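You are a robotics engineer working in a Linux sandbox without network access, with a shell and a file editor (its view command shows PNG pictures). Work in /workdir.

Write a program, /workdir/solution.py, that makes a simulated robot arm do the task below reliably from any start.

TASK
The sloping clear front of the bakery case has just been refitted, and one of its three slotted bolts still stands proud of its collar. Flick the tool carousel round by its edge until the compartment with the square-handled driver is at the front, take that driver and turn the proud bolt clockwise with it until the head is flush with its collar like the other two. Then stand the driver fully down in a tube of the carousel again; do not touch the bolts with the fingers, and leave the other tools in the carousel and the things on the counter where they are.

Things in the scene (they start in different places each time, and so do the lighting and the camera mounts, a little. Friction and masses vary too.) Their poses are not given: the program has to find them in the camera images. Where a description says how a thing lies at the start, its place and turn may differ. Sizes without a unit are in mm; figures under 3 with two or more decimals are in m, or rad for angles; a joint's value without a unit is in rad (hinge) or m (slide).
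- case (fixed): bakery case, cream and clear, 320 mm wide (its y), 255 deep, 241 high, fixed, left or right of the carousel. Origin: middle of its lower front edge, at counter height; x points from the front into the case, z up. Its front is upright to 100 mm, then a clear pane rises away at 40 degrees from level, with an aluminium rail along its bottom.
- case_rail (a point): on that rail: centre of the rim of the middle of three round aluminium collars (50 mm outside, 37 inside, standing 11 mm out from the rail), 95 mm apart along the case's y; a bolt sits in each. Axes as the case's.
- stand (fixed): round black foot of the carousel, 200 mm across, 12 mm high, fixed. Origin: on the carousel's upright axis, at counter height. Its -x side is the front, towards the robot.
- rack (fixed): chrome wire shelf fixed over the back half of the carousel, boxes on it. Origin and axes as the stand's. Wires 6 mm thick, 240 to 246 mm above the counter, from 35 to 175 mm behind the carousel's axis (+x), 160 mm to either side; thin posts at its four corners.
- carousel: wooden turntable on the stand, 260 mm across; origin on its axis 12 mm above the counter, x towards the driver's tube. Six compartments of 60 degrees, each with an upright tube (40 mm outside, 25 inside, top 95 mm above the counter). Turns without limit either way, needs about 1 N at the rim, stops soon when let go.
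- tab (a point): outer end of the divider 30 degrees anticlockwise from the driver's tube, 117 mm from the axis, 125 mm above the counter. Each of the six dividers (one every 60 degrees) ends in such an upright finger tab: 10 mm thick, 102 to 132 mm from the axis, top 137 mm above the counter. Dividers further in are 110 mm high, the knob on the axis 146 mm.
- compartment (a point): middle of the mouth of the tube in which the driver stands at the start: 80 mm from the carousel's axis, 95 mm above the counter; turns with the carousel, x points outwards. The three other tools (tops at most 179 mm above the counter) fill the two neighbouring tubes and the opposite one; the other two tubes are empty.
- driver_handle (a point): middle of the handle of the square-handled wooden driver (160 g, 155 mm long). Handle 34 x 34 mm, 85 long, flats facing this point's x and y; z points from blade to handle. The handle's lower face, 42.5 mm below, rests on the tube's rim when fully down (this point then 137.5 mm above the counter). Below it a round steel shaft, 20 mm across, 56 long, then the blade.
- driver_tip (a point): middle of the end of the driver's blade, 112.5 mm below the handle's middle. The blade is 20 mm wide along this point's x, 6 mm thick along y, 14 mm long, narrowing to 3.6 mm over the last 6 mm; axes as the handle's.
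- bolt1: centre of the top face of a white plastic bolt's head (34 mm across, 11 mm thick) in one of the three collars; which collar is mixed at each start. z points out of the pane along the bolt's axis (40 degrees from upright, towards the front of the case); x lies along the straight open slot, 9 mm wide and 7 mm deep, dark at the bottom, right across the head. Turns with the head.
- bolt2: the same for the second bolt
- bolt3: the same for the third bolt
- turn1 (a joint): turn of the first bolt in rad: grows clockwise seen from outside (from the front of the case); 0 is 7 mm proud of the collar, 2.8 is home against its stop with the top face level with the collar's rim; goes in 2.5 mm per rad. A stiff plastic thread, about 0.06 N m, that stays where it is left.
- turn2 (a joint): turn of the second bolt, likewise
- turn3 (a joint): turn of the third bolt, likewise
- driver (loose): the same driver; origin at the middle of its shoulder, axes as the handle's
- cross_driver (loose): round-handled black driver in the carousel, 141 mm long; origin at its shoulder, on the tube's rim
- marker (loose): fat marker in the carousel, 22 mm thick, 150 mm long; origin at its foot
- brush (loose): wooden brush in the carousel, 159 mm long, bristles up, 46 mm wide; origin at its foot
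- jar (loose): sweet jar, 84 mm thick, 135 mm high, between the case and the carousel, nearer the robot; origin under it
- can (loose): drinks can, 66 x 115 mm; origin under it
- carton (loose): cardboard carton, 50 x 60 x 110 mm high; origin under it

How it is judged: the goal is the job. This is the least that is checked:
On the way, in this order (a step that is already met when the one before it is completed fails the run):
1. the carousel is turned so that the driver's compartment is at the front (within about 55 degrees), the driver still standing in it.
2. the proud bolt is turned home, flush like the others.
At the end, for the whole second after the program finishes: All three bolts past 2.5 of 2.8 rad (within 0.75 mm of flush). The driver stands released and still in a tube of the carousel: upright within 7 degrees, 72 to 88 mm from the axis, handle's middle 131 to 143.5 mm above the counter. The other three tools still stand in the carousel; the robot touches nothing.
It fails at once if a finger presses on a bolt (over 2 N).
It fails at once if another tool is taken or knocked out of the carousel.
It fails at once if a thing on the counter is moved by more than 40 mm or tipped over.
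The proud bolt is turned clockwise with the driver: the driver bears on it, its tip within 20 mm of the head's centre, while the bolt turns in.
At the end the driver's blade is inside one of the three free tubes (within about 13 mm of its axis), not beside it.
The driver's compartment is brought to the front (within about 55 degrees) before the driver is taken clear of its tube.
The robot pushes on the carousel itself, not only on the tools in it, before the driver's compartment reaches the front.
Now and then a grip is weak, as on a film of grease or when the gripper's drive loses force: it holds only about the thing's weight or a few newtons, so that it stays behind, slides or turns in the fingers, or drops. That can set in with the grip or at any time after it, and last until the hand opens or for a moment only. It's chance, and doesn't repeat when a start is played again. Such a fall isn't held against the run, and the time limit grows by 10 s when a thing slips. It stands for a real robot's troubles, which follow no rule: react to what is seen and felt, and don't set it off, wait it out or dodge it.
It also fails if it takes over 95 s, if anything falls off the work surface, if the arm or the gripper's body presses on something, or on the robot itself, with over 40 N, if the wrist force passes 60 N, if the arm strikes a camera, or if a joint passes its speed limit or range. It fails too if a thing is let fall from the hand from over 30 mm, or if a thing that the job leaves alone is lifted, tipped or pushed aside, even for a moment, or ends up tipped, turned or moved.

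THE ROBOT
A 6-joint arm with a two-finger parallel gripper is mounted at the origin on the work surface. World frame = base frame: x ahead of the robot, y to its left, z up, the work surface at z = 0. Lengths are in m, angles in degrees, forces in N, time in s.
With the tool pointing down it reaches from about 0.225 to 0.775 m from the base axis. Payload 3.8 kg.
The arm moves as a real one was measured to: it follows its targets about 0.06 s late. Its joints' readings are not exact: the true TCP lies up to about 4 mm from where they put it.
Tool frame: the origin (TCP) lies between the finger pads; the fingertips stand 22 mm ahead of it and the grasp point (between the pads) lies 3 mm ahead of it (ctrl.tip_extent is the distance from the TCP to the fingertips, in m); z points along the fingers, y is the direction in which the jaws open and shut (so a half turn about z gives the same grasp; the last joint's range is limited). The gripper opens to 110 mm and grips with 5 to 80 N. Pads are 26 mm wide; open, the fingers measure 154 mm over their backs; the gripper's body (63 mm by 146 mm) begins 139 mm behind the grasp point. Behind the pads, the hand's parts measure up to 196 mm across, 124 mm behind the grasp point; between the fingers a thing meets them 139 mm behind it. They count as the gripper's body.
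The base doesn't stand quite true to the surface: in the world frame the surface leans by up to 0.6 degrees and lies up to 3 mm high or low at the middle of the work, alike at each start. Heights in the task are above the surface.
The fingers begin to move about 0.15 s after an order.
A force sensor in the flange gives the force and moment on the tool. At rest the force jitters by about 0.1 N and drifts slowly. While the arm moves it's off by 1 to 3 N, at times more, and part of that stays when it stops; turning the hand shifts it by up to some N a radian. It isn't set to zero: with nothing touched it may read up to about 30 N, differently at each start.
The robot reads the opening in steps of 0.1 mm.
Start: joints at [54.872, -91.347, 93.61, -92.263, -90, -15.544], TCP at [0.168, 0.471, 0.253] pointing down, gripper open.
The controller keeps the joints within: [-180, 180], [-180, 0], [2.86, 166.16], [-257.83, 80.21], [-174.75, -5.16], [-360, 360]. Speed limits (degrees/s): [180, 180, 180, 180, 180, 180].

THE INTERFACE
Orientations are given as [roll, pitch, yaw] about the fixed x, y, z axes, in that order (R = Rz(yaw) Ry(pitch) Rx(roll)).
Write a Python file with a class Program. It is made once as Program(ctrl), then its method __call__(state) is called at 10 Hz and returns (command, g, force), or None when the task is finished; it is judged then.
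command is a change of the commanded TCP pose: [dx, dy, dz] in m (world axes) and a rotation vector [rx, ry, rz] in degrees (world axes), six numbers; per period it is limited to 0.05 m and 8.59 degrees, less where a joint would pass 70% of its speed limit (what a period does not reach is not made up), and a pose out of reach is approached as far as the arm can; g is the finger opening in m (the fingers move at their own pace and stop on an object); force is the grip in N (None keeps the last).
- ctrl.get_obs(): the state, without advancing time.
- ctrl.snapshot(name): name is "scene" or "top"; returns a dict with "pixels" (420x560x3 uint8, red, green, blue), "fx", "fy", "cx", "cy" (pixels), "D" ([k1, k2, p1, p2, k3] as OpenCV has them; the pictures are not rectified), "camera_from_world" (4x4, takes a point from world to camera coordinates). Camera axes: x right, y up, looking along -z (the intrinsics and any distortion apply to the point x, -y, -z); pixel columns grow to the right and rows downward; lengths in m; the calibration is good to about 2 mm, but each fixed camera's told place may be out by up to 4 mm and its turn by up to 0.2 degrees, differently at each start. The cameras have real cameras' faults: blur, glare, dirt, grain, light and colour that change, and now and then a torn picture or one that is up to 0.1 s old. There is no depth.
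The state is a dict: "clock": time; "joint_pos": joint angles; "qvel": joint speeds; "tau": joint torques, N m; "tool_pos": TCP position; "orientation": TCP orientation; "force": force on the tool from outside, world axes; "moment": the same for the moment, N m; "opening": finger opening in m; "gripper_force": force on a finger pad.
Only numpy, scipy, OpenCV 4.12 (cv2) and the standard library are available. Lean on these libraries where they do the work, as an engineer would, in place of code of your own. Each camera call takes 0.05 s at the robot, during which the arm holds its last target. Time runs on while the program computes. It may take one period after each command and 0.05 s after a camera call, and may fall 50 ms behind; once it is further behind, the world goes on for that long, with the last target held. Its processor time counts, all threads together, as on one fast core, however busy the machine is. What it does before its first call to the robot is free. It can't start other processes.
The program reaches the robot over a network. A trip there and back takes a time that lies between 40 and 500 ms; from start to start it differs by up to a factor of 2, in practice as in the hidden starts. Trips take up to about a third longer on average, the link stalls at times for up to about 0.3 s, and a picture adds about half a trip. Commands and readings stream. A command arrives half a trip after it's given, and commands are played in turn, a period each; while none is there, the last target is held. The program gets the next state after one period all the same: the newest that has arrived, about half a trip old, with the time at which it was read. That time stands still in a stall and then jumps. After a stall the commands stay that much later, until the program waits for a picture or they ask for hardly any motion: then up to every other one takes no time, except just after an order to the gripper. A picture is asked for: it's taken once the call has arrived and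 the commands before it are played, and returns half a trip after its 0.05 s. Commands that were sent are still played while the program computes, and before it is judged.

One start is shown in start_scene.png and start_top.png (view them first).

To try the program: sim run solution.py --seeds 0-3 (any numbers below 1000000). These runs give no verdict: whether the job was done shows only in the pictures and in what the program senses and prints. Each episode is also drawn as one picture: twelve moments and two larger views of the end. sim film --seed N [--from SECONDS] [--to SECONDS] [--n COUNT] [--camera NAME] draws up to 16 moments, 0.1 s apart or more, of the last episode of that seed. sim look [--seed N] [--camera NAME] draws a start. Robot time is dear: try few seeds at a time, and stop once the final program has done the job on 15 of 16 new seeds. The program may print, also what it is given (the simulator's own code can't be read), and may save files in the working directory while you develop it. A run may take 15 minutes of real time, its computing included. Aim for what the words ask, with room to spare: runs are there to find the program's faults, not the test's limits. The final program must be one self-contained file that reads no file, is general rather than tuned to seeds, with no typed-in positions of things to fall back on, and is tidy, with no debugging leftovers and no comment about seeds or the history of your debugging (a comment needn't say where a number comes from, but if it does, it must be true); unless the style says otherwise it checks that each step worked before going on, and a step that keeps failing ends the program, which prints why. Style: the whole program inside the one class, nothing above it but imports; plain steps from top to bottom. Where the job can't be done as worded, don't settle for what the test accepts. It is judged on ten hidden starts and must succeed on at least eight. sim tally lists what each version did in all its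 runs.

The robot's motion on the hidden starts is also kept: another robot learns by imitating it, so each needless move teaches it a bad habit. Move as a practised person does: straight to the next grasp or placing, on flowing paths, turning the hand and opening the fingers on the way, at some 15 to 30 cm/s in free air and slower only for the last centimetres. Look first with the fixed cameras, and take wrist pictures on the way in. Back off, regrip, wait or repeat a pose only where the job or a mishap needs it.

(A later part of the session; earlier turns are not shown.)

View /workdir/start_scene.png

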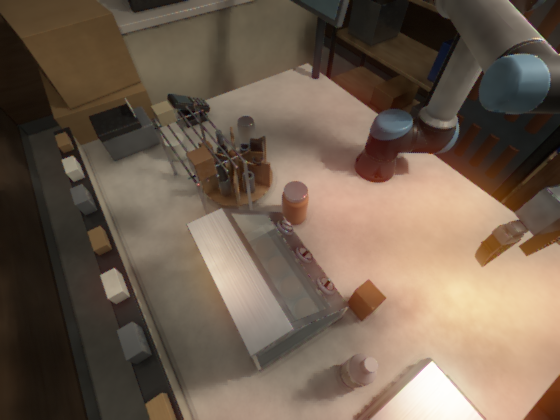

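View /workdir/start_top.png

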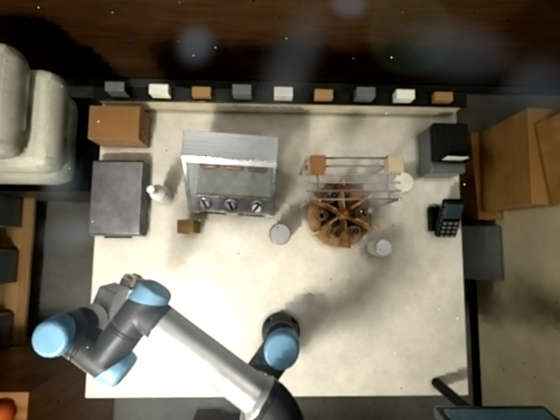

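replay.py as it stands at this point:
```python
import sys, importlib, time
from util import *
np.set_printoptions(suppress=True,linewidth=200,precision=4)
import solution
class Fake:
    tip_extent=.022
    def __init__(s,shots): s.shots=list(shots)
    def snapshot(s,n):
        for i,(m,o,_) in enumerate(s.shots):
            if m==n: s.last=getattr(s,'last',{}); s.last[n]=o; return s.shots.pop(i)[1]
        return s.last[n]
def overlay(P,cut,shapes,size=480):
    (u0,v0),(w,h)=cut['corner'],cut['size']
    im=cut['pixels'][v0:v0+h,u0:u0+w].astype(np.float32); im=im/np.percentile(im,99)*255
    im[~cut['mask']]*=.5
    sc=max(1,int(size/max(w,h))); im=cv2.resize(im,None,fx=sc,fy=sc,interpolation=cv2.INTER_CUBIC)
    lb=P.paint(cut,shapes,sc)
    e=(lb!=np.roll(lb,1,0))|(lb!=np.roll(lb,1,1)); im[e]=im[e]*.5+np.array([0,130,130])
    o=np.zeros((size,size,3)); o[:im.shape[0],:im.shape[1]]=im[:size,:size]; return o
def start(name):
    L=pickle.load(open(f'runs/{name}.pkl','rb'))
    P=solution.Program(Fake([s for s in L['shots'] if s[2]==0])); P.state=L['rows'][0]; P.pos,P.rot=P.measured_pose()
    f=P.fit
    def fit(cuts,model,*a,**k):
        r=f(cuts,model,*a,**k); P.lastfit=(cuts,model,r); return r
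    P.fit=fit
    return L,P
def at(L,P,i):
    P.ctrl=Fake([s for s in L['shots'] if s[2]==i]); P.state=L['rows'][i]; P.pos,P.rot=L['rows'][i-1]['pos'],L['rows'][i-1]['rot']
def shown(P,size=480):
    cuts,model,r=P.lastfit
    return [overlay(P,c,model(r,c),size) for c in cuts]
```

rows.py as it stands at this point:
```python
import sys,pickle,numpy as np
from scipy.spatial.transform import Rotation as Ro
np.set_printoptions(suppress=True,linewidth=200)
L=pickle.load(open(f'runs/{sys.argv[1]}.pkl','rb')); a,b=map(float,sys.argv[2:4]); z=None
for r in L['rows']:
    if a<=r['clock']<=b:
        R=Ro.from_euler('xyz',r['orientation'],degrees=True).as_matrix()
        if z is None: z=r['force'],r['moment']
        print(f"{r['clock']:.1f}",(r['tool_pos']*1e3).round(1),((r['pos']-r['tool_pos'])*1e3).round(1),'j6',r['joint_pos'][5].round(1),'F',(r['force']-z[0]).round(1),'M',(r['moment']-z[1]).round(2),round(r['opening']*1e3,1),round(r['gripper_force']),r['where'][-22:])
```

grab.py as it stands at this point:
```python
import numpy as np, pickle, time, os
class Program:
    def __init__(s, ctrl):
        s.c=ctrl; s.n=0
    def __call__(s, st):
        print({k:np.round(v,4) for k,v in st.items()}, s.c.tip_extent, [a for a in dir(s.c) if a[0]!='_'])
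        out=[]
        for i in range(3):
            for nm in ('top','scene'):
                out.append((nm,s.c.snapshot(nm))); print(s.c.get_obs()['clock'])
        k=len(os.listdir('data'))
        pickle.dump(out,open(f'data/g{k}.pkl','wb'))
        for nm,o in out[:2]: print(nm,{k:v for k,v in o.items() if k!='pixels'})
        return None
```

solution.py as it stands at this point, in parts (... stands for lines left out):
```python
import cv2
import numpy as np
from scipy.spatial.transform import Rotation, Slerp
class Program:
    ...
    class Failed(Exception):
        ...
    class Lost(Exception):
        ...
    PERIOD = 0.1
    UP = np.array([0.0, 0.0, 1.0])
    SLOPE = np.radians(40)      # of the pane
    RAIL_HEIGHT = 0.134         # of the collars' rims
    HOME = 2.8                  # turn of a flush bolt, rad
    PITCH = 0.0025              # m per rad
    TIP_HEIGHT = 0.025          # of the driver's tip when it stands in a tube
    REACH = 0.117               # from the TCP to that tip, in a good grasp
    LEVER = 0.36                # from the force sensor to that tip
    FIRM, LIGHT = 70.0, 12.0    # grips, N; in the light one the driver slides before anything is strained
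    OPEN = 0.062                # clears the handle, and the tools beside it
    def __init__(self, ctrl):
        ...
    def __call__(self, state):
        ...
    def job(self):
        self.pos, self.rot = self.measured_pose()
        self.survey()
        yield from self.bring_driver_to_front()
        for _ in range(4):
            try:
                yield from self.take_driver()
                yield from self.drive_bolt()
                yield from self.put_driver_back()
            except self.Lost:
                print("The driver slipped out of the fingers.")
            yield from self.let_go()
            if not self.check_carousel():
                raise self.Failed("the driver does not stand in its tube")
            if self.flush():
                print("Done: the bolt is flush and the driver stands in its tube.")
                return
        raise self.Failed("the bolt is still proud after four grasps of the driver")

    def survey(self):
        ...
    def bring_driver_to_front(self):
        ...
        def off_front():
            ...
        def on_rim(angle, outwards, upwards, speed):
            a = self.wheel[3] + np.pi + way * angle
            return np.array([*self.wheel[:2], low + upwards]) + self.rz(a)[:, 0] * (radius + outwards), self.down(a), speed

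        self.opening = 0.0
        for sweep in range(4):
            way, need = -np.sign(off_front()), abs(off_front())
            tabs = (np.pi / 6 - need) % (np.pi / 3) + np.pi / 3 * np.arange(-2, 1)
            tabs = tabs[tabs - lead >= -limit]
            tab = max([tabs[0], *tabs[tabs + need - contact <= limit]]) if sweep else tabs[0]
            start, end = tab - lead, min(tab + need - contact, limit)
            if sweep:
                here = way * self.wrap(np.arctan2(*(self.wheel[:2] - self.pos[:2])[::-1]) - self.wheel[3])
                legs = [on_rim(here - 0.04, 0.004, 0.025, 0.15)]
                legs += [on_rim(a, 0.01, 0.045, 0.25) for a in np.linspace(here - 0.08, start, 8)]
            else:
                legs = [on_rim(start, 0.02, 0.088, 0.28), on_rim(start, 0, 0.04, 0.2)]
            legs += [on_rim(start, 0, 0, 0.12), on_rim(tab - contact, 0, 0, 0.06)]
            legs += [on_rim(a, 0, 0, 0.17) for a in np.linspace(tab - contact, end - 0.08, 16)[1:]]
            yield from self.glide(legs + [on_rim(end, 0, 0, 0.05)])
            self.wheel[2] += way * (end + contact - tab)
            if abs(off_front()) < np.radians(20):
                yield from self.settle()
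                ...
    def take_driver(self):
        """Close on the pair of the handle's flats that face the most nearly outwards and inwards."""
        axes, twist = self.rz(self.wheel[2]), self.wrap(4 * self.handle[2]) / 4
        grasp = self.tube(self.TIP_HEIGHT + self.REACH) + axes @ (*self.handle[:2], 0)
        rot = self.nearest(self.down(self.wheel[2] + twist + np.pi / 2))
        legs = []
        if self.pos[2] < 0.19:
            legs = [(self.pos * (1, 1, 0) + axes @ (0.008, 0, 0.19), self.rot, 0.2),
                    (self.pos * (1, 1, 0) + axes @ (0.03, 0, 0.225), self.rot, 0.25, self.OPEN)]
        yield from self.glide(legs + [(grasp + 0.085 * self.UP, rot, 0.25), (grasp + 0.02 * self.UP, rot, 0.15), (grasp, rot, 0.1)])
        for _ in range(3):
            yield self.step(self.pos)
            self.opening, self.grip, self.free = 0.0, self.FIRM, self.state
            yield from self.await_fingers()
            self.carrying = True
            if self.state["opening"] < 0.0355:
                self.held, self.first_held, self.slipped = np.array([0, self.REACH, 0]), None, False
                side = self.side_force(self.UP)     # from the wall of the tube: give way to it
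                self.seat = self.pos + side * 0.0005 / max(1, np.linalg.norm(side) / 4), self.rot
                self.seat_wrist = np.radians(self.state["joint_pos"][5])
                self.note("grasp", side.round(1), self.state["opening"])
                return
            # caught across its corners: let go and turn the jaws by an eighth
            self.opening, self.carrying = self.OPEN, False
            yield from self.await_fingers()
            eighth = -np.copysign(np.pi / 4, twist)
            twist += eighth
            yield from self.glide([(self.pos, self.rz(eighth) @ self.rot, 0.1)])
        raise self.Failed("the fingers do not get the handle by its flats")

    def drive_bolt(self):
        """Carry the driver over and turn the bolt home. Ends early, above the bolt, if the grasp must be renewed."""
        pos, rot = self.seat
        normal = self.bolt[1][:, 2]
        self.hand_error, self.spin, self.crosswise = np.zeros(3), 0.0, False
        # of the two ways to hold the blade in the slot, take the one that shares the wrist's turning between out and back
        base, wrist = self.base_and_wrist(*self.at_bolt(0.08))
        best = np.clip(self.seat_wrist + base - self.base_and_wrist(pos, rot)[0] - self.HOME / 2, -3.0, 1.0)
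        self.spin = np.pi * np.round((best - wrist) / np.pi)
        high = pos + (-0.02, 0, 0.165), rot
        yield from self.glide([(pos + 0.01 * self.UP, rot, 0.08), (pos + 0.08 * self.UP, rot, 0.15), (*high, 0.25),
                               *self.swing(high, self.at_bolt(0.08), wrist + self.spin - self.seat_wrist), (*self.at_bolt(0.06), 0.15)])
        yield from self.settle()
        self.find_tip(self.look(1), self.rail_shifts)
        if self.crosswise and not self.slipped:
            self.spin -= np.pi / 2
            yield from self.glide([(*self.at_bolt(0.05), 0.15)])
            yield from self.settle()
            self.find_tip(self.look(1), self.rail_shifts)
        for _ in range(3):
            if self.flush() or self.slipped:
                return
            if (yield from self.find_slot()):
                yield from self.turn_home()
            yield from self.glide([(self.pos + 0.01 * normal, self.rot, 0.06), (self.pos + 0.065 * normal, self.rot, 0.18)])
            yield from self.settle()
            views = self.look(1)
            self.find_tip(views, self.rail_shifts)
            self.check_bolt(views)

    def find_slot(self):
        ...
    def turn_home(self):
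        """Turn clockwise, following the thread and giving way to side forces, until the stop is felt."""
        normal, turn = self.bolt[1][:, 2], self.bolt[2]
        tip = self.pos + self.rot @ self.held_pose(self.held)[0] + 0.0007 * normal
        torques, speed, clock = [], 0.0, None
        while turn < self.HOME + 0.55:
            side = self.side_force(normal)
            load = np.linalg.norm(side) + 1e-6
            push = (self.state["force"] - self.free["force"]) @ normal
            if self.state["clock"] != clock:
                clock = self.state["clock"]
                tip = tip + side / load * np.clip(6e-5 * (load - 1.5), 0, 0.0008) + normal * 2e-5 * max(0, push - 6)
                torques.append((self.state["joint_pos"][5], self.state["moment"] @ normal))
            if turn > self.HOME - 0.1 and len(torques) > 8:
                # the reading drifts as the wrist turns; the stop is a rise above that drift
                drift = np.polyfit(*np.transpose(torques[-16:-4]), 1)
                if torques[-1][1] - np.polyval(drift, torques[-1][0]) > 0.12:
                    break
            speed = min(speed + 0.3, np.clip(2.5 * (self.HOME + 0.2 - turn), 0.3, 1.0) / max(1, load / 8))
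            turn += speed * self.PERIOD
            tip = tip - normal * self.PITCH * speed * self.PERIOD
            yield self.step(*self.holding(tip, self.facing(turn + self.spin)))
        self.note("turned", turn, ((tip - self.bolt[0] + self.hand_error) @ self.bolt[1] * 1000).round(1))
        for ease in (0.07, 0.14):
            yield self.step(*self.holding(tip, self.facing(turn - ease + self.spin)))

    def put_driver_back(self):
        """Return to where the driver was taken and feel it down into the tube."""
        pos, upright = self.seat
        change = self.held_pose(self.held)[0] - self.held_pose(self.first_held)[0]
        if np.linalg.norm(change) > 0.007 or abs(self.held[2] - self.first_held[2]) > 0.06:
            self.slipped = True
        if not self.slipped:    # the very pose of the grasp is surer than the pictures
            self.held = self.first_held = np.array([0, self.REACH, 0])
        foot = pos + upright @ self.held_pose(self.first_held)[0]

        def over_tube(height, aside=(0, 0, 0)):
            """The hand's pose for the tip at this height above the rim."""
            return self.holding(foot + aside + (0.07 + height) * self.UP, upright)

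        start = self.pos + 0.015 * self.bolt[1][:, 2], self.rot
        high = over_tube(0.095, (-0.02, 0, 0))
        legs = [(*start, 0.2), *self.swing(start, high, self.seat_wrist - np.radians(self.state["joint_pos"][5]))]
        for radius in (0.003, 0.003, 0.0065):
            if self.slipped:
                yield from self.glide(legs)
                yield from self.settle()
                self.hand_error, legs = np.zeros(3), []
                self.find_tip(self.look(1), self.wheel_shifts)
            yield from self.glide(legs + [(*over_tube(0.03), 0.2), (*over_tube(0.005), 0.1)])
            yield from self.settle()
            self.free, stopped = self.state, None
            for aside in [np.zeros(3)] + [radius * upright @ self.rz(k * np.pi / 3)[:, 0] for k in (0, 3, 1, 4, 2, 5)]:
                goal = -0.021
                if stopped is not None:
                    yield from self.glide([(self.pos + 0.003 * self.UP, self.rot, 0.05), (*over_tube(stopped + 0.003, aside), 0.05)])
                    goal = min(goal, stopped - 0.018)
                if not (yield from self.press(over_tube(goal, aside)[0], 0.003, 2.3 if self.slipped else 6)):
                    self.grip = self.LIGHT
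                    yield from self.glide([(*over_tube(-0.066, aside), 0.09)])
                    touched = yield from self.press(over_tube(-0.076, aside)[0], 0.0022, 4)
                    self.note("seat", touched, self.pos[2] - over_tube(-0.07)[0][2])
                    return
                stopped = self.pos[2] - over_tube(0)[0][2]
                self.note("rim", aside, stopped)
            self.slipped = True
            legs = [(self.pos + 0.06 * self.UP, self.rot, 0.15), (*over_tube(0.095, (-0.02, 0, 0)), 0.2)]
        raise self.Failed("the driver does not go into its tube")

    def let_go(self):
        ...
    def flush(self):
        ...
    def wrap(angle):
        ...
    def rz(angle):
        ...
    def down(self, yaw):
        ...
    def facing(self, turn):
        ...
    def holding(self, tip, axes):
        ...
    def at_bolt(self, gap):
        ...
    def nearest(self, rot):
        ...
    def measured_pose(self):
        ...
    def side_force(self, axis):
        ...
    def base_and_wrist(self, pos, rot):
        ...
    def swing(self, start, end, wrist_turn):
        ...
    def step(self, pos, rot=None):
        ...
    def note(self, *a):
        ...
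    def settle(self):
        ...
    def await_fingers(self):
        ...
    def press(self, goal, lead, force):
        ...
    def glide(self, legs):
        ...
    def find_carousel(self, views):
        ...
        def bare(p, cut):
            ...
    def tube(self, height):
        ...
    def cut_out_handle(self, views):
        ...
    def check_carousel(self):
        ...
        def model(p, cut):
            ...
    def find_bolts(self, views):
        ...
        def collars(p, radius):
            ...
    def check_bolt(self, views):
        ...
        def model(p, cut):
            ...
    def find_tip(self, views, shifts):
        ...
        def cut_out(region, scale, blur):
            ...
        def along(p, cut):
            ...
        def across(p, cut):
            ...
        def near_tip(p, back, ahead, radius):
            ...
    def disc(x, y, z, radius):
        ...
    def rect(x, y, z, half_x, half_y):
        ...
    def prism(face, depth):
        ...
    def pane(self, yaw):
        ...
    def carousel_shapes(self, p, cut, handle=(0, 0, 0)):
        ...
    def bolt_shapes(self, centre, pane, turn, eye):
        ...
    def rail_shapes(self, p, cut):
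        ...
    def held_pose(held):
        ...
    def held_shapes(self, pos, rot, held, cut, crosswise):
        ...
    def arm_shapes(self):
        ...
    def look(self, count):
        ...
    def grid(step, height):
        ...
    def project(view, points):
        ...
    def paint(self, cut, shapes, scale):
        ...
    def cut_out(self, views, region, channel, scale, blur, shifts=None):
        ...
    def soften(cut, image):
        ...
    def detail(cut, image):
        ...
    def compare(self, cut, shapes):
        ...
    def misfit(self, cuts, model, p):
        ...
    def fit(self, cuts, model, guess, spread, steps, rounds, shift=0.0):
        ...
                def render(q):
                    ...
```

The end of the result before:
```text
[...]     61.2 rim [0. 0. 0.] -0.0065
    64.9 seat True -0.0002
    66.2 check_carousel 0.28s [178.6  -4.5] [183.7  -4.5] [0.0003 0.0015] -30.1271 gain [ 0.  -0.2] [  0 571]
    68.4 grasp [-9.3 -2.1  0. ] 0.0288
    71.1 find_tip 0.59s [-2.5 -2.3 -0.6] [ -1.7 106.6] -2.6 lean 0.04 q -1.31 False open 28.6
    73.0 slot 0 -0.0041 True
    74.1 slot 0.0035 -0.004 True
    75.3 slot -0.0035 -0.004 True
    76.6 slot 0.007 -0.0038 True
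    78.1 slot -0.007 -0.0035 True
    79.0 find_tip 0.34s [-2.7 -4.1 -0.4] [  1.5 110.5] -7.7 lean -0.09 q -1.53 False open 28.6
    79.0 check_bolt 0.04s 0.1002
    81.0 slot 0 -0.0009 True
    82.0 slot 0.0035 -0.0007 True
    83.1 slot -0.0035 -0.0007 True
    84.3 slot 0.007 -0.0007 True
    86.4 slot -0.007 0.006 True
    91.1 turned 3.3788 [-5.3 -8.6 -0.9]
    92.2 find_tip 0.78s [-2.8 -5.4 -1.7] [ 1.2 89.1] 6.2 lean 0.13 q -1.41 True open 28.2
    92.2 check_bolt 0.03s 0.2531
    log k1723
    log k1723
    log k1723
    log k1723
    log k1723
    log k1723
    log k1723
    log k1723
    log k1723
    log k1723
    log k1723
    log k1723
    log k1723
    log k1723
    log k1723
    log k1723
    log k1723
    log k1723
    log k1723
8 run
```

```bash
cd /workdir; cat > r5.py <<'E'
from replay import *
out=[]
L,P=start('k1723'); P.note=print; v=P.look(2); P.find_carousel(v); out+=shown(P); print(P.wheel)
i=[e[1] for e in L['ev'] if e[0]=='check_carousel'][0]; b=[e[3] for e in L['ev'] if e[0]=='check_carousel'][0]
at(L,P,i); P.wheel=b['wheel']; views=P.look(1)
for c in P.cut_out(views, [P.prism(P.disc(*P.wheel[:2], 0.17, 0.14), 0.16)], "tone", 2, 0.8, P.wheel_shifts): out.append(overlay(P,c,P.carousel_shapes(P.wheel,c)))
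for n in ('k1723','k4142','k220'):
    L,P=start(n); v=P.first_views=P.look(2); P.find_bolts(v); out+=shown(P)
    e=[e for e in L['ev'] if e[0]=='find_tip'][0]; at(L,P,e[1]); P.__dict__.update({k:e[3][k] for k in ('held','first_held','slipped','hand_error')})
    fits=[]; f=P.fit
    def fit(*a,**k):
        r=f(*a,**k); fits.append(P.lastfit); return r
    P.fit=fit; P.find_tip(P.look(1),P.rail_shifts); print(n,[x[2] for x in fits]); P.lastfit=fits[0]; out+=shown(P)
save('t.png',grid(out,4))
E
python3 r5.py; python3 rows.py k4142 14.8 17.3
```

View /workdir/t.png

```text
wheel -0.18736531 [0.    0.008 0.005 0.009 0.    0.006]
[ 0.5226  0.166   1.287  -0.0783]
k1723 [array([-0.0016, -0.0013,  0.0034,  0.001 ,  0.1117,  0.0115]), array([-0.002 , -0.0014,  0.003 ,  0.001 ,  0.1122,  0.0115]), array([-0.0017, -0.0015,  0.0033,  0.001 ,  0.1151,  0.0115])]
k4142 [array([ 0.0019, -0.0033,  0.0029,  0.0019,  0.1105,  0.0014]), array([ 0.0015, -0.0038,  0.0027,  0.0019,  0.1113,  0.0014]), array([ 0.0018, -0.0037,  0.0029,  0.0019,  0.1099,  0.0014])]
k220 [array([-0.0026,  0.0006, -0.0023, -0.004 ,  0.1143,  0.0025]), array([-0.0024,  0.0005, -0.0025, -0.004 ,  0.1128,  0.0025]), array([-0.0027,  0.0003, -0.0025, -0.004 ,  0.1132,  0.0025])]
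14.8 [ 451.9 -157.7  222.7] [ 1.4 -0.1 -1.2] j6 -134.5 F [0. 0. 0.] M [0. 0. 0.] 31.9 70 e_bolt/find_slot/press
14.9 [ 452.5 -157.7  222. ] [ 1.4 -0.1 -1.2] j6 -134.4 F [ 0.  -0.2 -0.1] M [ 0.03 -0.01 -0.  ] 31.9 70 e_bolt/find_slot/press
15.1 [ 453.  -157.7  221.4] [ 1.3 -0.1 -1.2] j6 -134.3 F [ 0.1 -0.1 -0.1] M [ 0.08 -0.02  0.08] 31.9 70 e_bolt/find_slot/press
15.2 [ 453.6 -157.7  220.7] [ 0.2 -0.1  0.1] j6 -134.2 F [-5.2  1.7  4.8] M [0.44 0.53 0.36] 31.9 70 e_bolt/find_slot/press
15.2 [ 454.1 -157.9  220.4] [-0.7  0.4  0.9] j6 -134.1 F [-13.8   3.2  11.8] M [0.96 1.41 0.76] 31.9 70 e_bolt/find_slot/glide
15.3 [ 453.7 -157.9  220.9] [-0.6  1.4  1. ] j6 -134.1 F [-5.8  1.3  5.2] M [0.47 0.63 0.36] 31.9 70 e_bolt/find_slot/glide
15.4 [ 453.4 -157.6  221.1] [-0.5  2.2  1.2] j6 -134.2 F [ 0.3 -0.3 -0.5] M [-0.03 -0.03 -0.06] 31.9 70 e_bolt/find_slot/glide
15.6 [ 453.1 -156.7  221.5] [-0.2  2.2  1.1] j6 -134.1 F [ 0.6 -0.3 -0.9] M [-0.01 -0.02 -0.01] 31.9 70 e_bolt/find_slot/glide
15.7 [ 452.8 -155.6  222. ] [0.1 1.3 0.6] j6 -134.0 F [ 0.3  0.  -0.3] M [-0.   -0.01 -0.  ] 31.9 70 e_bolt/find_slot/glide
15.8 [ 452.7 -154.6  222.3] [ 0.7  0.3 -0.4] j6 -133.9 F [ 0.6 -1.2 -0.7] M [-0.4   0.02 -0.34] 31.9 70 e_bolt/find_slot/press
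15.8 [ 452.7 -154.5  222.4] [ 1.3  0.2 -1.2] j6 -133.9 F [ 0.3 -1.6 -0.5] M [-0.57  0.09 -0.47] 31.9 70 e_bolt/find_slot/press
15.9 [ 453.2 -154.5  221.8] [ 1.4  0.2 -1.2] j6 -133.8 F [-0.2 -2.1 -0.5] M [-0.7   0.08 -0.59] 31.9 70 e_bolt/find_slot/press
16.1 [ 453.7 -154.6  221.2] [ 1.4  0.2 -1.2] j6 -133.7 F [-0.4 -2.4 -0.1] M [-0.79  0.14 -0.65] 31.9 70 e_bolt/find_slot/press
16.1 [ 454.2 -154.7  220.7] [0.1 0.4 0.1] j6 -133.6 F [-11.1   0.3   8. ] M [-0.04  1.32 -0.08] 31.9 70 e_bolt/find_slot/press
16.2 [ 454.7 -154.8  220.4] [-0.7  0.2  0.9] j6 -133.5 F [-19.7   2.4  15.4] M [0.65 2.3  0.47] 31.9 70 e_bolt/find_slot/glide
16.4 [ 454.2 -154.7  220.9] [-0.8 -1.2  0.8] j6 -133.6 F [-9.5  0.2  6.7] M [-0.02  1.16 -0.05] 31.9 70 e_bolt/find_slot/glide
16.4 [ 453.8 -154.8  221.1] [-1.1 -3.3  1. ] j6 -133.7 F [-1.2 -0.7  1.3] M [-0.25  0.17 -0.21] 31.9 70 e_bolt/find_slot/glide
16.6 [ 453.4 -155.7  221.4] [-1.1 -4.4  0.8] j6 -134.0 F [ 1.   0.3 -0.3] M [ 0.03 -0.02  0.04] 31.9 70 e_bolt/find_slot/glide
16.6 [ 452.7 -157.7  221.7] [-0.6 -3.5  0.4] j6 -134.3 F [ 1.4 -0.5 -0.6] M [ 0.01 -0.03 -0.03] 31.9 70 e_bolt/find_slot/glide
16.8 [ 452.4 -159.2  221.8] [-0.3 -2.1  0.3] j6 -134.7 F [ 1.5  4.6 -0.7] M [ 1.56 -0.21  1.34] 31.9 70 e_bolt/find_slot/glide
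16.9 [ 452.2 -160.2  221.8] [ 0.5 -1.1 -0.3] j6 -134.9 F [1.3 6.3 0. ] M [ 1.93 -0.25  1.68] 31.9 70 e_bolt/find_slot/press
16.9 [ 452.2 -160.3  221.7] [ 1.  -0.9 -0.9] j6 -134.9 F [0.1 6.8 0.6] M [ 2.1  -0.18  1.81] 31.9 70 e_bolt/find_slot/press
17.1 [ 452.7 -160.4  221.3] [ 1.1 -0.9 -1.2] j6 -134.8 F [0.6 6.3 0.5] M [ 2.06 -0.42  1.78] 31.9 70 e_bolt/find_slot/press
17.1 [ 452.7 -160.4  221.3] [ 1.2 -0.9 -1.3] j6 -134.8 F [0.6 6.3 0.5] M [ 2.06 -0.42  1.78] 31.9 70 e_bolt/find_slot/press
17.2 [ 453.4 -160.5  220.7] [-0.  -0.8 -0. ] j6 -134.7 F [-4.3  7.4  4.9] M [2.25 0.14 1.93] 31.9 70 e_bolt/find_slot/press
```

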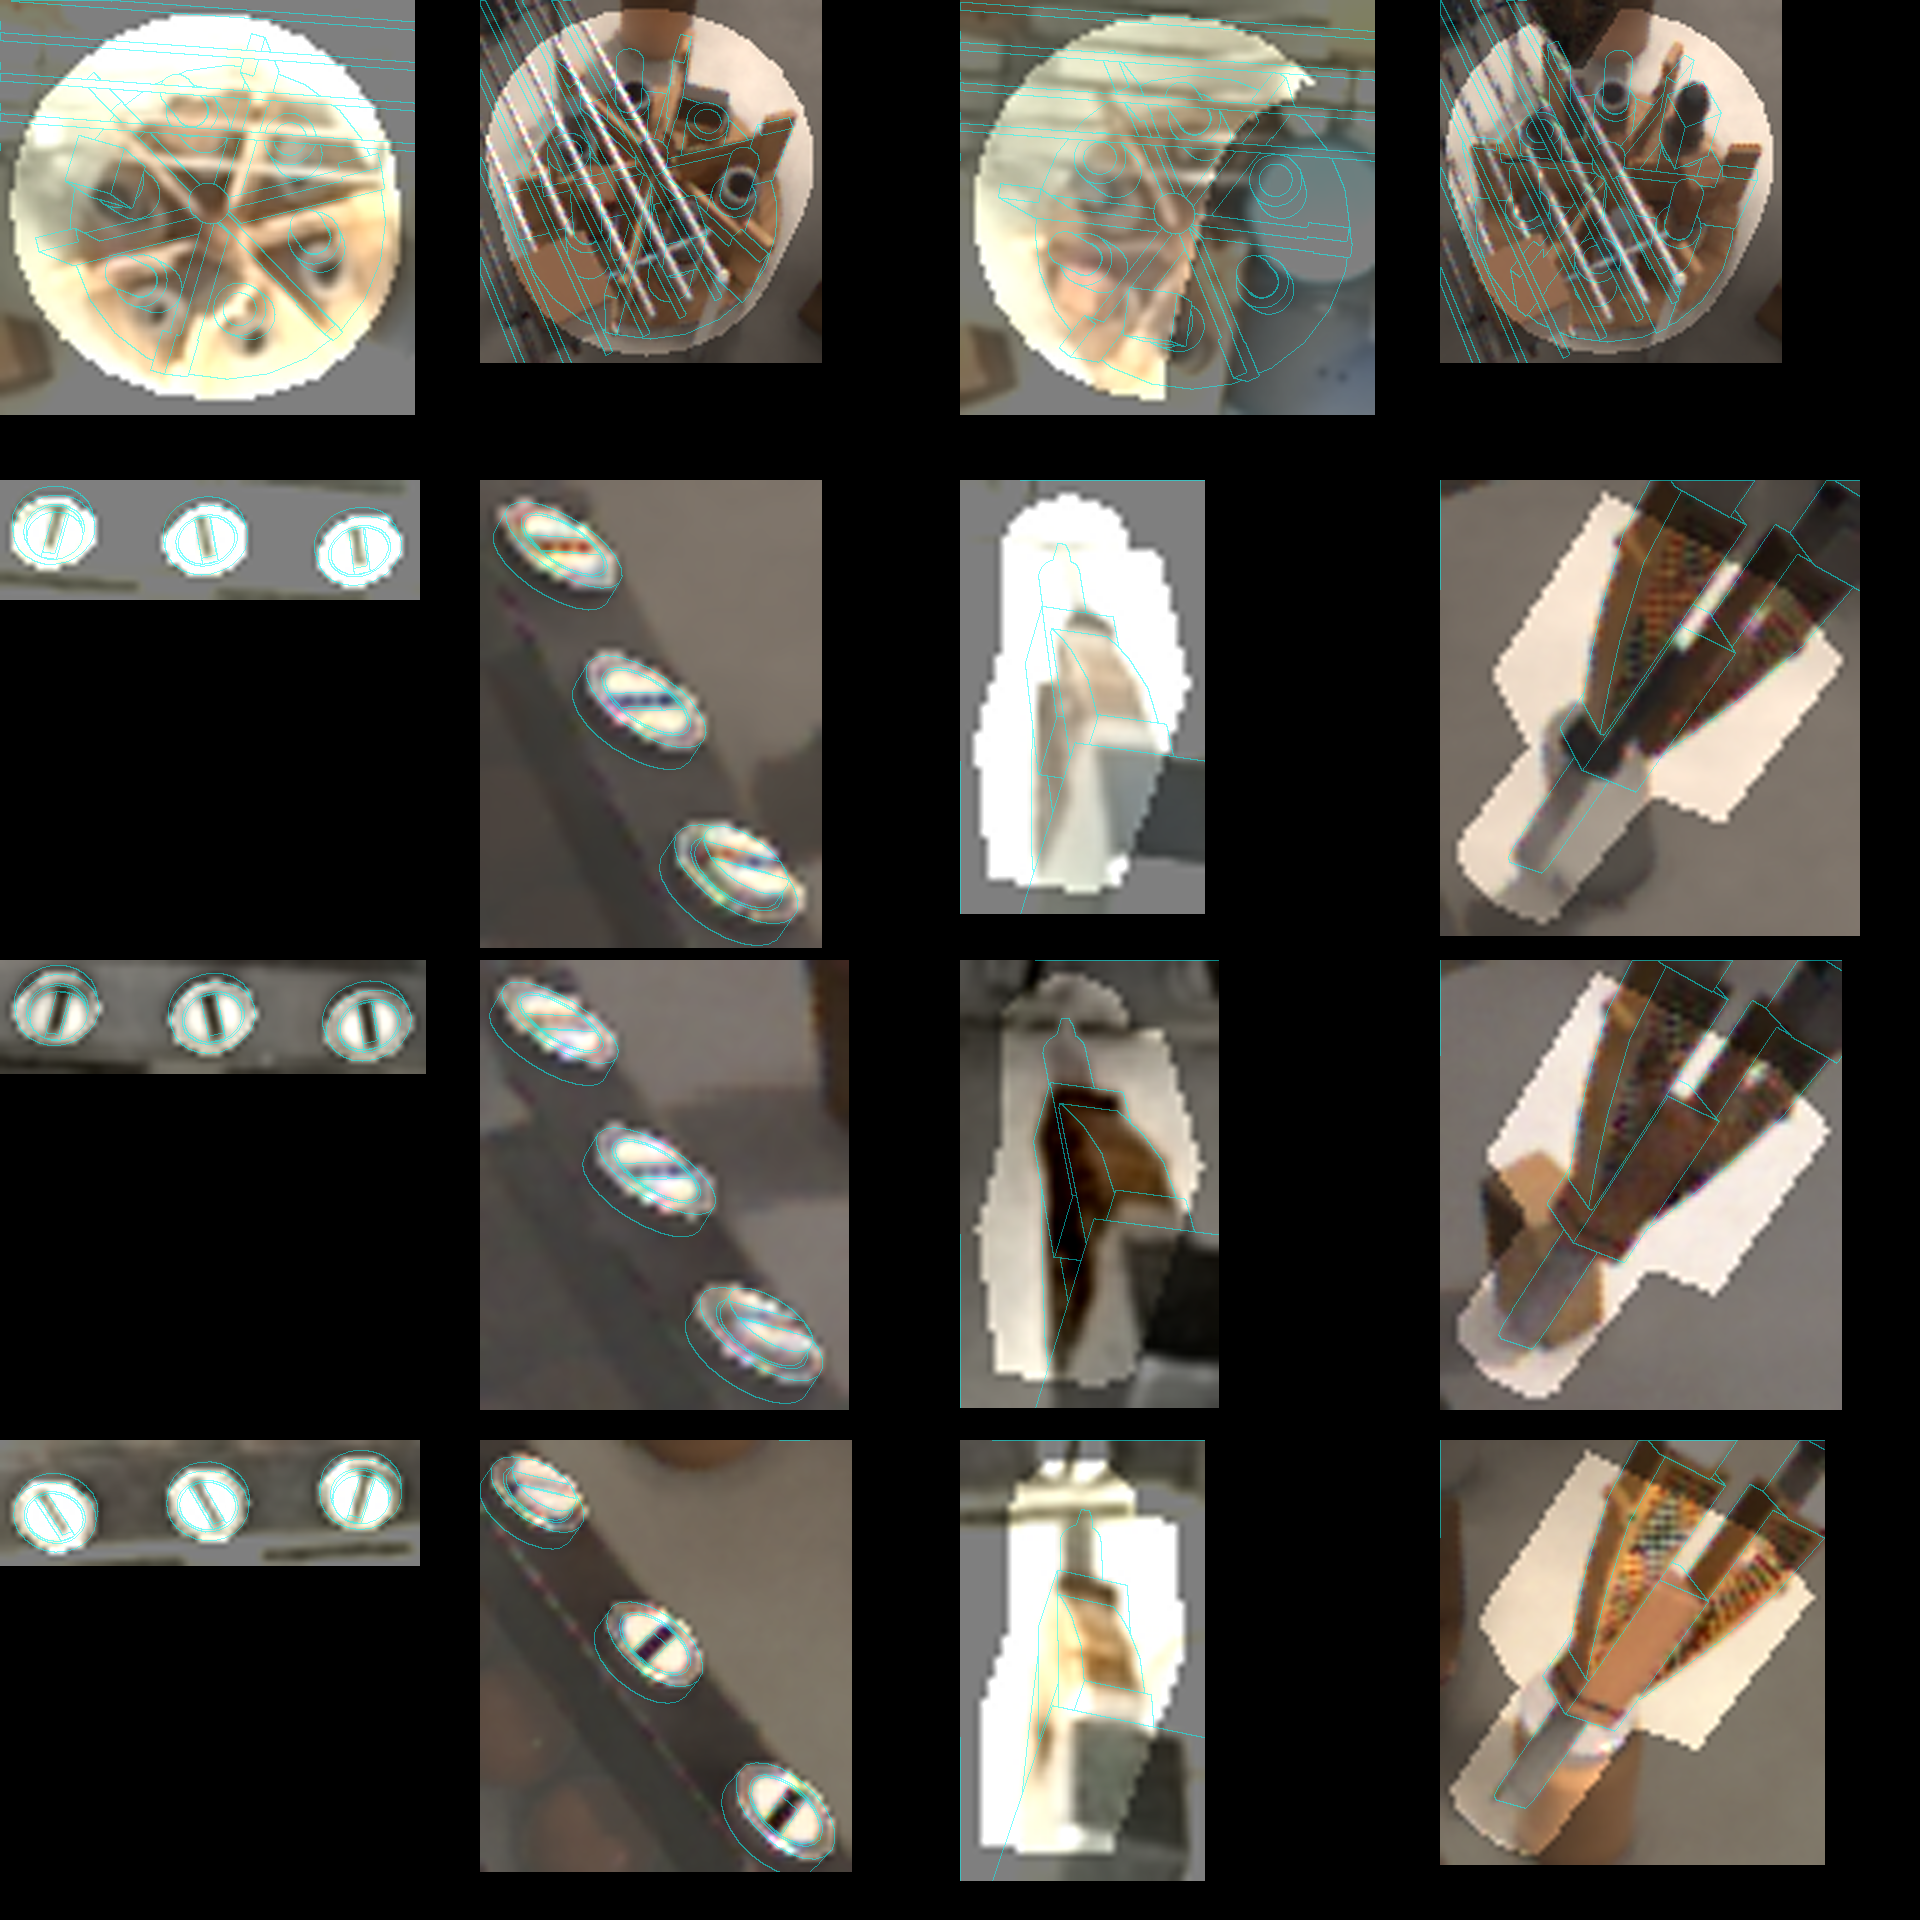

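```bash
cd /workdir; cat > grab.py <<'E'
import pickle
class Program:
    def __init__(s, ctrl): s.c=ctrl
    def __call__(s, st):
        out=[(nm,s.c.snapshot(nm)) for nm in ('top','top','scene','scene')]
        k=abs(round(float(out[0][1]['camera_from_world'][0,3])*1e6))
        pickle.dump(out,open(f'data/gx{k}.pkl','wb')); print('x%d'%k)
E
sim run grab.py --seeds 100-147 | grep "^seed\|x[0-9]" | grep -v drawn| awk '/^seed/{printf "%s ",$2} /^ +x/{printf "%s; ",$1}'; echo
cat > p1.py <<'E'
from replay import *
import glob,os
from multiprocessing import Pool
st=pickle.load(open('runs/s0.pkl','rb'))['rows'][0]
def one(k):
    if k[0]=='k': L,P=start(k)
    else:
        d=load(k); P=solution.Program(Fake([(n,o,0) for n in d for o in d[n]])); P.state=st
        f=P.fit
        def fit(cuts,model,*a,**kw):
            r=f(cuts,model,*a,**kw); P.lastfit=(cuts,model,r); return r
        P.fit=fit
    notes=[]; P.note=lambda *a:notes.append(' '.join(str(np.round(x,2)) if not isinstance(x,str) else x for x in a))
    v=P.look(2); t=time.process_time(); a=P.find_carousel(v); o=shown(P,240); t1=time.process_time()-t; b=P.find_bolts(v)
    return f"{k} {a} {b} {P.wheel[:2].round(3)} {np.degrees(P.wheel[2:]).round()} {np.round(P.wheel_shifts,1).ravel()} {t1:.1f}s {' | '.join(notes)} {P.bolt[2]:.2f}",o
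if __name__=='__main__':
    K=sys.argv[1:] or ['k1723']+sorted(os.path.basename(f)[1:-4] for f in glob.glob('data/g*.pkl'))
    R=Pool(4).map(one,K)
    for r in R: print(r[0])
    save('t.png',grid(sum([r[1] for r in R[:32]],[]),8))
E
OMP_NUM_THREADS=1 python3 p1.py
```

```text
100: x13146; 101: x10919; 102: x3450; 103: x26642; 104: x10243; 105: x38424; 106: x6485; 107: x5759; 108: x43942; 109: x18770; 110: x2869; 111: x3537; 112: x44165; 113: x33829; 114: x4967; 115: x8324; 116: x46471; 117: x32419; 118: x6749; 119: x14387; 120: x23835; 121: x42182; 122: x7032; 123: x27258; 124: x37207; 125: x4257; 126: x12170; 127: x39479; 128: x9174; 129: x17537; 130: x19972; 131: x17277; 132: x41737; 133: x38006; 134: x1154; 135: x24029; 136: x20905; 137: x13606; 138: x4034; 139: x8503; 140: x3188; 141: x15325; 142: x1519; 143: x46793; 144: x22738; 145: x39127; 146: x36556; 147: x12237; 
k1723 True True [0.523 0.166] [74. -4.] [-0.9 -1.3  1.6 -1.3] 0.8s wheel -0.19 [0.   0.01 0.   0.01 0.   0.01] | bolts [-0.48 -0.51 -0.94] -1.28 0.09
0 True True [0.488 0.269] [36. -5.] [-0.5  0.6  0.9 -1.1] 0.9s wheel -0.61 [0.   0.08 0.07 0.09 0.06 0.07] | bolts [-0.92 -1.5  -0.96] -1.74 0.23
1 True True [ 0.533 -0.267] [324.   5.] [-0.9  1.2 -0.7  0.2] 0.6s wheel -0.68 [0.   0.1  0.06 0.08 0.08 0.11] | bolts [-0.4  -1.07 -0.4 ] -1.28 0.43
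10 True True [0.577 0.137] [316.  -4.] [-0.5  1.6  1.2  0.3] 0.8s wheel -0.67 [0.   0.08 0.05 0.07 0.06 0.08] | bolts [-0.91 -1.67 -1.05] -2.02 0.45
11 True True [0.509 0.159] [14. -5.] [-0.2  1.4  1.3 -0.3] 1.0s wheel -0.64 [0.   0.05 0.04 0.06 0.02 0.06] | bolts [-0.53 -0.52 -0.98] -1.31 0.10
2 True True [0.493 0.272] [49. -4.] [ 0.4  2.1  1.1 -2.2] 0.8s wheel -0.71 [0.   0.08 0.04 0.07 0.05 0.07] | bolts [-0.48 -1.26 -0.52] -1.48 0.20
3 True True [ 0.551 -0.271] [336.   1.] [-1.6 -0.5  0.1  1.6] 0.8s wheel -0.66 [0.   0.13 0.07 0.14 0.07 0.1 ] | bolts [-0.71 -1.47 -0.7 ] -1.74 0.67
4 True True [0.507 0.096] [49. -4.] [-0.3 -1.4  0.5  0.7] 1.0s wheel -0.71 [0.   0.12 0.06 0.08 0.04 0.12] | bolts [-0.77 -1.45 -0.8 ] -1.91 0.45
5 True True [ 0.525 -0.214] [345.  -3.] [-0.6  0.5 -0.5 -0.7] 0.7s wheel -0.52 [0.   0.1  0.07 0.1  0.05 0.07] | bolts [-1.38 -0.66 -0.91] -2.08 0.44
6 True True [0.484 0.181] [307.  -1.] [-0.2  1.5  1.3 -1.4] 0.8s wheel -0.61 [0.   0.05 0.04 0.07 0.04 0.05] | bolts [-0.58 -0.58 -1.29] -1.59 0.12
7 True True [ 0.475 -0.286] [53. -3.] [-0.8 -0.5  1.8 -0.3] 0.7s wheel -0.71 [0.   0.16 0.1  0.16 0.05 0.14] | bolts [-0.83 -1.46 -0.8 ] -1.71 0.14
8 True True [0.488 0.231] [335.   3.] [-0.7  1.1  1.4 -0.8] 0.7s wheel -0.68 [0.   0.08 0.04 0.09 0.04 0.07] | bolts [-0.5  -1.14 -0.47] -1.31 0.34
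9 True True [ 0.507 -0.274] [342.   3.] [-0.7 -0.8  0.2 -0.3] 0.7s wheel -0.51 [0.   0.08 0.05 0.07 0.04 0.08] | bolts [-1.21 -0.86 -0.97] -1.3 0.34
x10243 True True [0.545 0.214] [340.  -4.] [-1.   1.3  0.8  0.5] 0.7s wheel -0.64 [0.   0.07 0.07 0.1  0.04 0.06] | bolts [-0.62 -1.48 -0.65] -1.87 0.29
x10919 True True [ 0.56 -0.19] [349.   2.] [ 0.4  1.7  0.6 -0.7] 0.6s wheel -0.53 [0.   0.04 0.06 0.09 0.05 0.05] | bolts [-0.94 -0.86 -1.7 ] -2.42 0.19
x1154 True True [ 0.543 -0.222] [338.   3.] [-0.4 -0.4  0.7  1.1] 0.7s wheel -0.53 [0.   0.08 0.06 0.09 0.06 0.06] | bolts [-1.54 -0.71 -0.9 ] -2.01 0.54
x12170 True True [0.51  0.126] [322.   5.] [ 0.3 -0.   0.5 -0.3] 0.7s wheel -0.83 [0.   0.11 0.08 0.14 0.07 0.1 ] | bolts [-0.71 -1.33 -0.74] -1.41 0.54
x12237 True True [ 0.49  -0.337] [310.   1.] [-2.1 -0.2  0.1  0.2] 0.6s wheel -0.61 [0.   0.04 0.08 0.06 0.05 0.06] | bolts [-1.22 -0.52 -0.61] -1.48 0.53
x13146 True True [0.591 0.191] [52. -5.] [ 0.9  0.9  1.1 -0.2] 1.0s wheel -0.68 [0.   0.06 0.06 0.06 0.04 0.06] | bolts [-1.91 -1.02 -1.2 ] -2.09 0.12
x13606 True True [0.489 0.111] [22.  2.] [-1.8  1.4  1.4 -0.4] 0.9s wheel -0.64 [0.   0.06 0.08 0.08 0.05 0.06] | bolts [-0.69 -1.27 -0.77] -1.31 0.59
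x14387 True True [0.586 0.179] [313.  -4.] [-1.1  1.   1.6 -2.3] 0.7s wheel -0.58 [0.   0.07 0.04 0.05 0.05 0.07] | bolts [-0.37 -1.42 -0.4 ] -1.53 0.62
x1519 True True [ 0.582 -0.101] [44.  5.] [-1.  -0.  -1.   0.1] 0.7s wheel -0.61 [0.   0.11 0.07 0.08 0.04 0.12] | bolts [-1.53 -0.64 -1.01] -2.4 0.21
x15325 True True [ 0.515 -0.152] [328.  -4.] [ 0.6  0.4 -0.1  0.8] 0.8s wheel -0.59 [0.   0.09 0.07 0.09 0.05 0.11] | bolts [-0.81 -0.68 -1.41] -1.95 0.20
x17277 True True [0.546 0.29 ] [47. -4.] [ 0.8  1.3  1.8 -0.9] 1.1s wheel -0.74 [0.   0.1  0.07 0.09 0.08 0.09] | bolts [-1.18 -0.53 -0.7 ] -1.43 0.15
x17537 True True [ 0.48 -0.21] [38.  4.] [-1.8  0.1 -0.8 -0. ] 0.7s wheel -0.57 [0.   0.09 0.06 0.05 0.05 0.1 ] | bolts [-0.91 -0.69 -1.7 ] -2.45 0.36
x18770 True True [ 0.567 -0.285] [51. -2.] [0.3 0.4 1.9 1.5] 0.7s wheel -0.56 [0.   0.11 0.08 0.11 0.03 0.1 ] | bolts [-0.76 -1.43 -0.8 ] -1.92 0.27
x19972 True True [ 0.573 -0.131] [-4. -1.] [-1.  -1.1 -0.  -0.1] 0.7s wheel -0.63 [0.   0.1  0.09 0.1  0.07 0.12] | bolts [-0.5  -0.6  -1.47] -2.24 0.27
x20905 True True [0.514 0.118] [23. -1.] [-1.8 -0.4  0.3  0.3] 0.8s wheel -0.64 [0.   0.08 0.05 0.07 0.04 0.06] | bolts [-0.46 -1.18 -0.5 ] -1.39 0.65
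x22738 True True [ 0.543 -0.281] [35. -6.] [ 0.3  0.8 -0.7  1. ] 0.8s wheel -0.64 [0.   0.15 0.08 0.16 0.04 0.14] | bolts [-0.5  -1.47 -0.58] -1.82 0.33
x23835 True True [0.526 0.123] [4. 2.] [ 0.3 -0.3  0.1  0.3] 0.9s wheel -0.57 [0.   0.04 0.06 0.06 0.03 0.06] | bolts [-0.42 -0.38 -1.33] -1.42 0.55
x24029 True True [0.601 0.198] [60.  6.] [0.3 1.1 1.7 2. ] 0.9s wheel -0.73 [0.   0.1  0.1  0.1  0.07 0.12] | bolts [-0.89 -1.53 -0.93] -1.72 0.08
x26642 True True [ 0.504 -0.235] [336.   4.] [-1.7 -1.3 -0.2 -0.5] 0.8s wheel -0.57 [0.   0.09 0.03 0.09 0.03 0.08] | bolts [-0.76 -0.5  -0.4 ] -1.34 0.53
x27258 True True [ 0.447 -0.264] [45. -4.] [-1.4 -1.6 -0.  -0.5] 0.8s wheel -0.61 [0.   0.1  0.07 0.07 0.04 0.1 ] | bolts [-1.14 -0.78 -1.66] -1.85 0.08
x2869 True True [ 0.481 -0.277] [353.   0.] [-1.4 -0.3 -0.4  2.1] 0.8s wheel -0.65 [0.   0.09 0.07 0.12 0.07 0.05] | bolts [-0.72 -1.44 -0.7 ] -1.74 0.48
x3188 True True [0.477 0.164] [310.  -3.] [-1.1  0.1 -1.2  1.7] 0.8s wheel -0.64 [0.   0.01 0.02 0.06 0.03 0.03] | bolts [-0.62 -1.07 -0.65] -1.09 0.12
x32419 True True [0.501 0.198] [17. -1.] [-2.1 -0.7  0.2  0.6] 0.9s wheel -0.63 [0.   0.06 0.04 0.06 0.02 0.04] | bolts [-0.79 -1.48 -0.84] -1.56 0.20
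x33829 True True [0.553 0.231] [38.  2.] [-0.5 -0.2  2.9 -0.5] 0.9s wheel -0.66 [0.   0.07 0.05 0.05 0.05 0.07] | bolts [-0.67 -0.57 -1.49] -1.93 0.20
x3450 True True [0.525 0.21 ] [46. -2.] [-0.5 -0.8  1.5 -0.5] 0.8s wheel -0.69 [0.   0.11 0.08 0.1  0.06 0.1 ] | bolts [-0.57 -0.59 -1.13] -1.41 0.45
x3537 True True [0.504 0.208] [338.   2.] [-0.2  2.5  3.1 -0.8] 0.8s wheel -0.24 [0.   0.01 0.01 0.01 0.01 0.02] | bolts [-0.68 -0.62 -1.39] -1.7 0.43
x36556 True True [0.561 0.182] [12.  1.] [-0.9 -1.2 -0.5  1.8] 1.0s wheel -0.28 [0.   0.01 0.01 0.02 0.01 0.01] | bolts [-0.66 -1.06 -0.67] -1.1 0.15
x37207 True True [ 0.527 -0.255] [22.  3.] [ 0.4 -0.5  1.8  0.8] 0.8s wheel -0.57 [0.   0.1  0.05 0.06 0.04 0.1 ] | bolts [-0.78 -1.46 -0.78] -1.72 0.17
x38006 True True [0.518 0.334] [33.  1.] [-1.   0.   0.5 -0. ] 1.0s wheel -0.69 [0.   0.06 0.08 0.08 0.07 0.06] | bolts [-0.83 -1.4  -0.78] -1.89 0.19
x38424 True True [0.49  0.185] [355.  -1.] [-1.3  1.4  3.2 -2.5] 0.9s wheel -0.63 [0.   0.04 0.02 0.06 0.03 0.06] | bolts [-0.85 -0.55 -0.78] -1.21 0.14
x39127 True True [0.522 0.253] [12. -2.] [ 0.3  0.2  1.7 -2.2] 0.7s wheel -0.14 [0.   0.01 0.01 0.01 0.01 0.01] | bolts [-0.7  -0.65 -1.43] -1.97 0.10
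x39479 True True [0.532 0.149] [15.  5.] [-0.2 -1.5  0.4 -0.9] 0.9s wheel -0.58 [0.   0.06 0.04 0.05 0.03 0.06] | bolts [-0.87 -1.51 -0.88] -1.48 0.49
x4034 True True [0.467 0.276] [342.   5.] [-0.6 -0.7  1.2 -0.9] 0.8s wheel -0.69 [0.   0.09 0.05 0.08 0.05 0.1 ] | bolts [-1.38 -0.79 -0.9 ] -1.74 0.46
x41737 True True [ 0.498 -0.251] [34.  4.] [-1.3 -1.5  0.   0.9] 0.7s wheel -0.6 [0.   0.09 0.07 0.07 0.04 0.1 ] | bolts [-1.18 -0.5  -0.78] -1.58 0.59
x42182 True True [0.492 0.319] [26.  1.] [0.1 0.1 1.  1.2] 0.9s wheel -0.62 [0.   0.07 0.05 0.06 0.04 0.07] | bolts [-0.56 -0.55 -0.98] -0.82 0.55
x4257 True True [0.514 0.156] [330.  -5.] [-0.4  2.7  2.1 -1.2] 0.8s wheel -0.33 [0.   0.02 0.01 0.02 0.01 0.02] | bolts [-1.5  -0.89 -1.03] -1.83 0.56
x43942 True True [0.528 0.133] [341.  -1.] [ 0.5 -0.2  2.  -0.8] 0.8s wheel -0.75 [0.   0.06 0.05 0.09 0.02 0.06] | bolts [-0.61 -0.63 -1.12] -1.1 0.67
x44165 True True [0.483 0.111] [319.  -5.] [-2.6  0.5  0.5  0.6] 0.6s wheel -0.68 [0.   0.09 0.04 0.1  0.02 0.08] | bolts [-0.59 -0.59 -0.98] -1.2 0.42
x46471 True True [0.551 0.293] [57.  6.] [-2.1  1.2  1.7 -0.8] 1.0s wheel -0.8 [0.   0.1  0.08 0.08 0.08 0.1 ] | bolts [-1.47 -0.82 -0.92] -1.88 0.36
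x46793 True True [0.563 0.155] [19.  2.] [ 0.   1.6  1.3 -1. ] 0.8s wheel -0.44 [0.   0.06 0.03 0.05 0.03 0.04] | bolts [-1.44 -0.71 -0.77] -1.95 0.60
x4967 True True [ 0.549 -0.12 ] [39.  2.] [ 0.9 -0.2 -0.2  0. ] 0.8s wheel -0.64 [0.   0.09 0.08 0.1  0.06 0.11] | bolts [-0.96 -0.74 -1.61] -1.54 0.44
x5759 True True [0.509 0.245] [337.   3.] [ 0.1  2.4  2.2 -0.6] 0.7s wheel -0.71 [0.   0.09 0.06 0.1  0.04 0.08] | bolts [-0.55 -0.62 -1.24] -1.61 0.21
x6485 True True [ 0.526 -0.259] [24. -1.] [-0.2 -0.9 -0.2  0.2] 0.7s wheel -0.65 [0.   0.12 0.07 0.13 0.05 0.14] | bolts [-0.64 -1.38 -0.58] -2.19 0.57
x6749 True True [ 0.462 -0.317] [-3. -4.] [-0.9  0.  -0.1  0.1] 0.7s wheel -0.61 [0.   0.09 0.08 0.08 0.09 0.1 ] | bolts [-0.5  -0.81 -0.47] -1.15 0.32
x7032 True True [0.579 0.148] [328.  -3.] [ 0.2  0.4 -0.2  1.3] 0.9s wheel -0.75 [0.   0.1  0.05 0.09 0.05 0.11] | bolts [-1.55 -0.83 -0.95] -1.69 0.64
x8324 True True [ 0.466 -0.29 ] [18.  3.] [-1.4  0.4 -0.6 -0.5] 0.5s wheel -0.52 [0.   0.02 0.03 0.06 0.04 0.04] | bolts [-1.54 -0.66 -1.02] -1.63 0.26
x8503 True True [0.487 0.205] [13. -5.] [ 0.  -0.5  0.9  1. ] 0.7s wheel -0.61 [0.   0.08 0.06 0.07 0.05 0.06] | bolts [-0.61 -1.15 -0.69] -0.98 0.51
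x9174 True True [ 0.492 -0.193] [54. -1.] [-0.3 -1.2 -0.2  0.8] 0.7s wheel -0.48 [0.   0.08 0.05 0.05 0.02 0.07] | bolts [-0.66 -0.51 -1.58] -1.9 0.51
```

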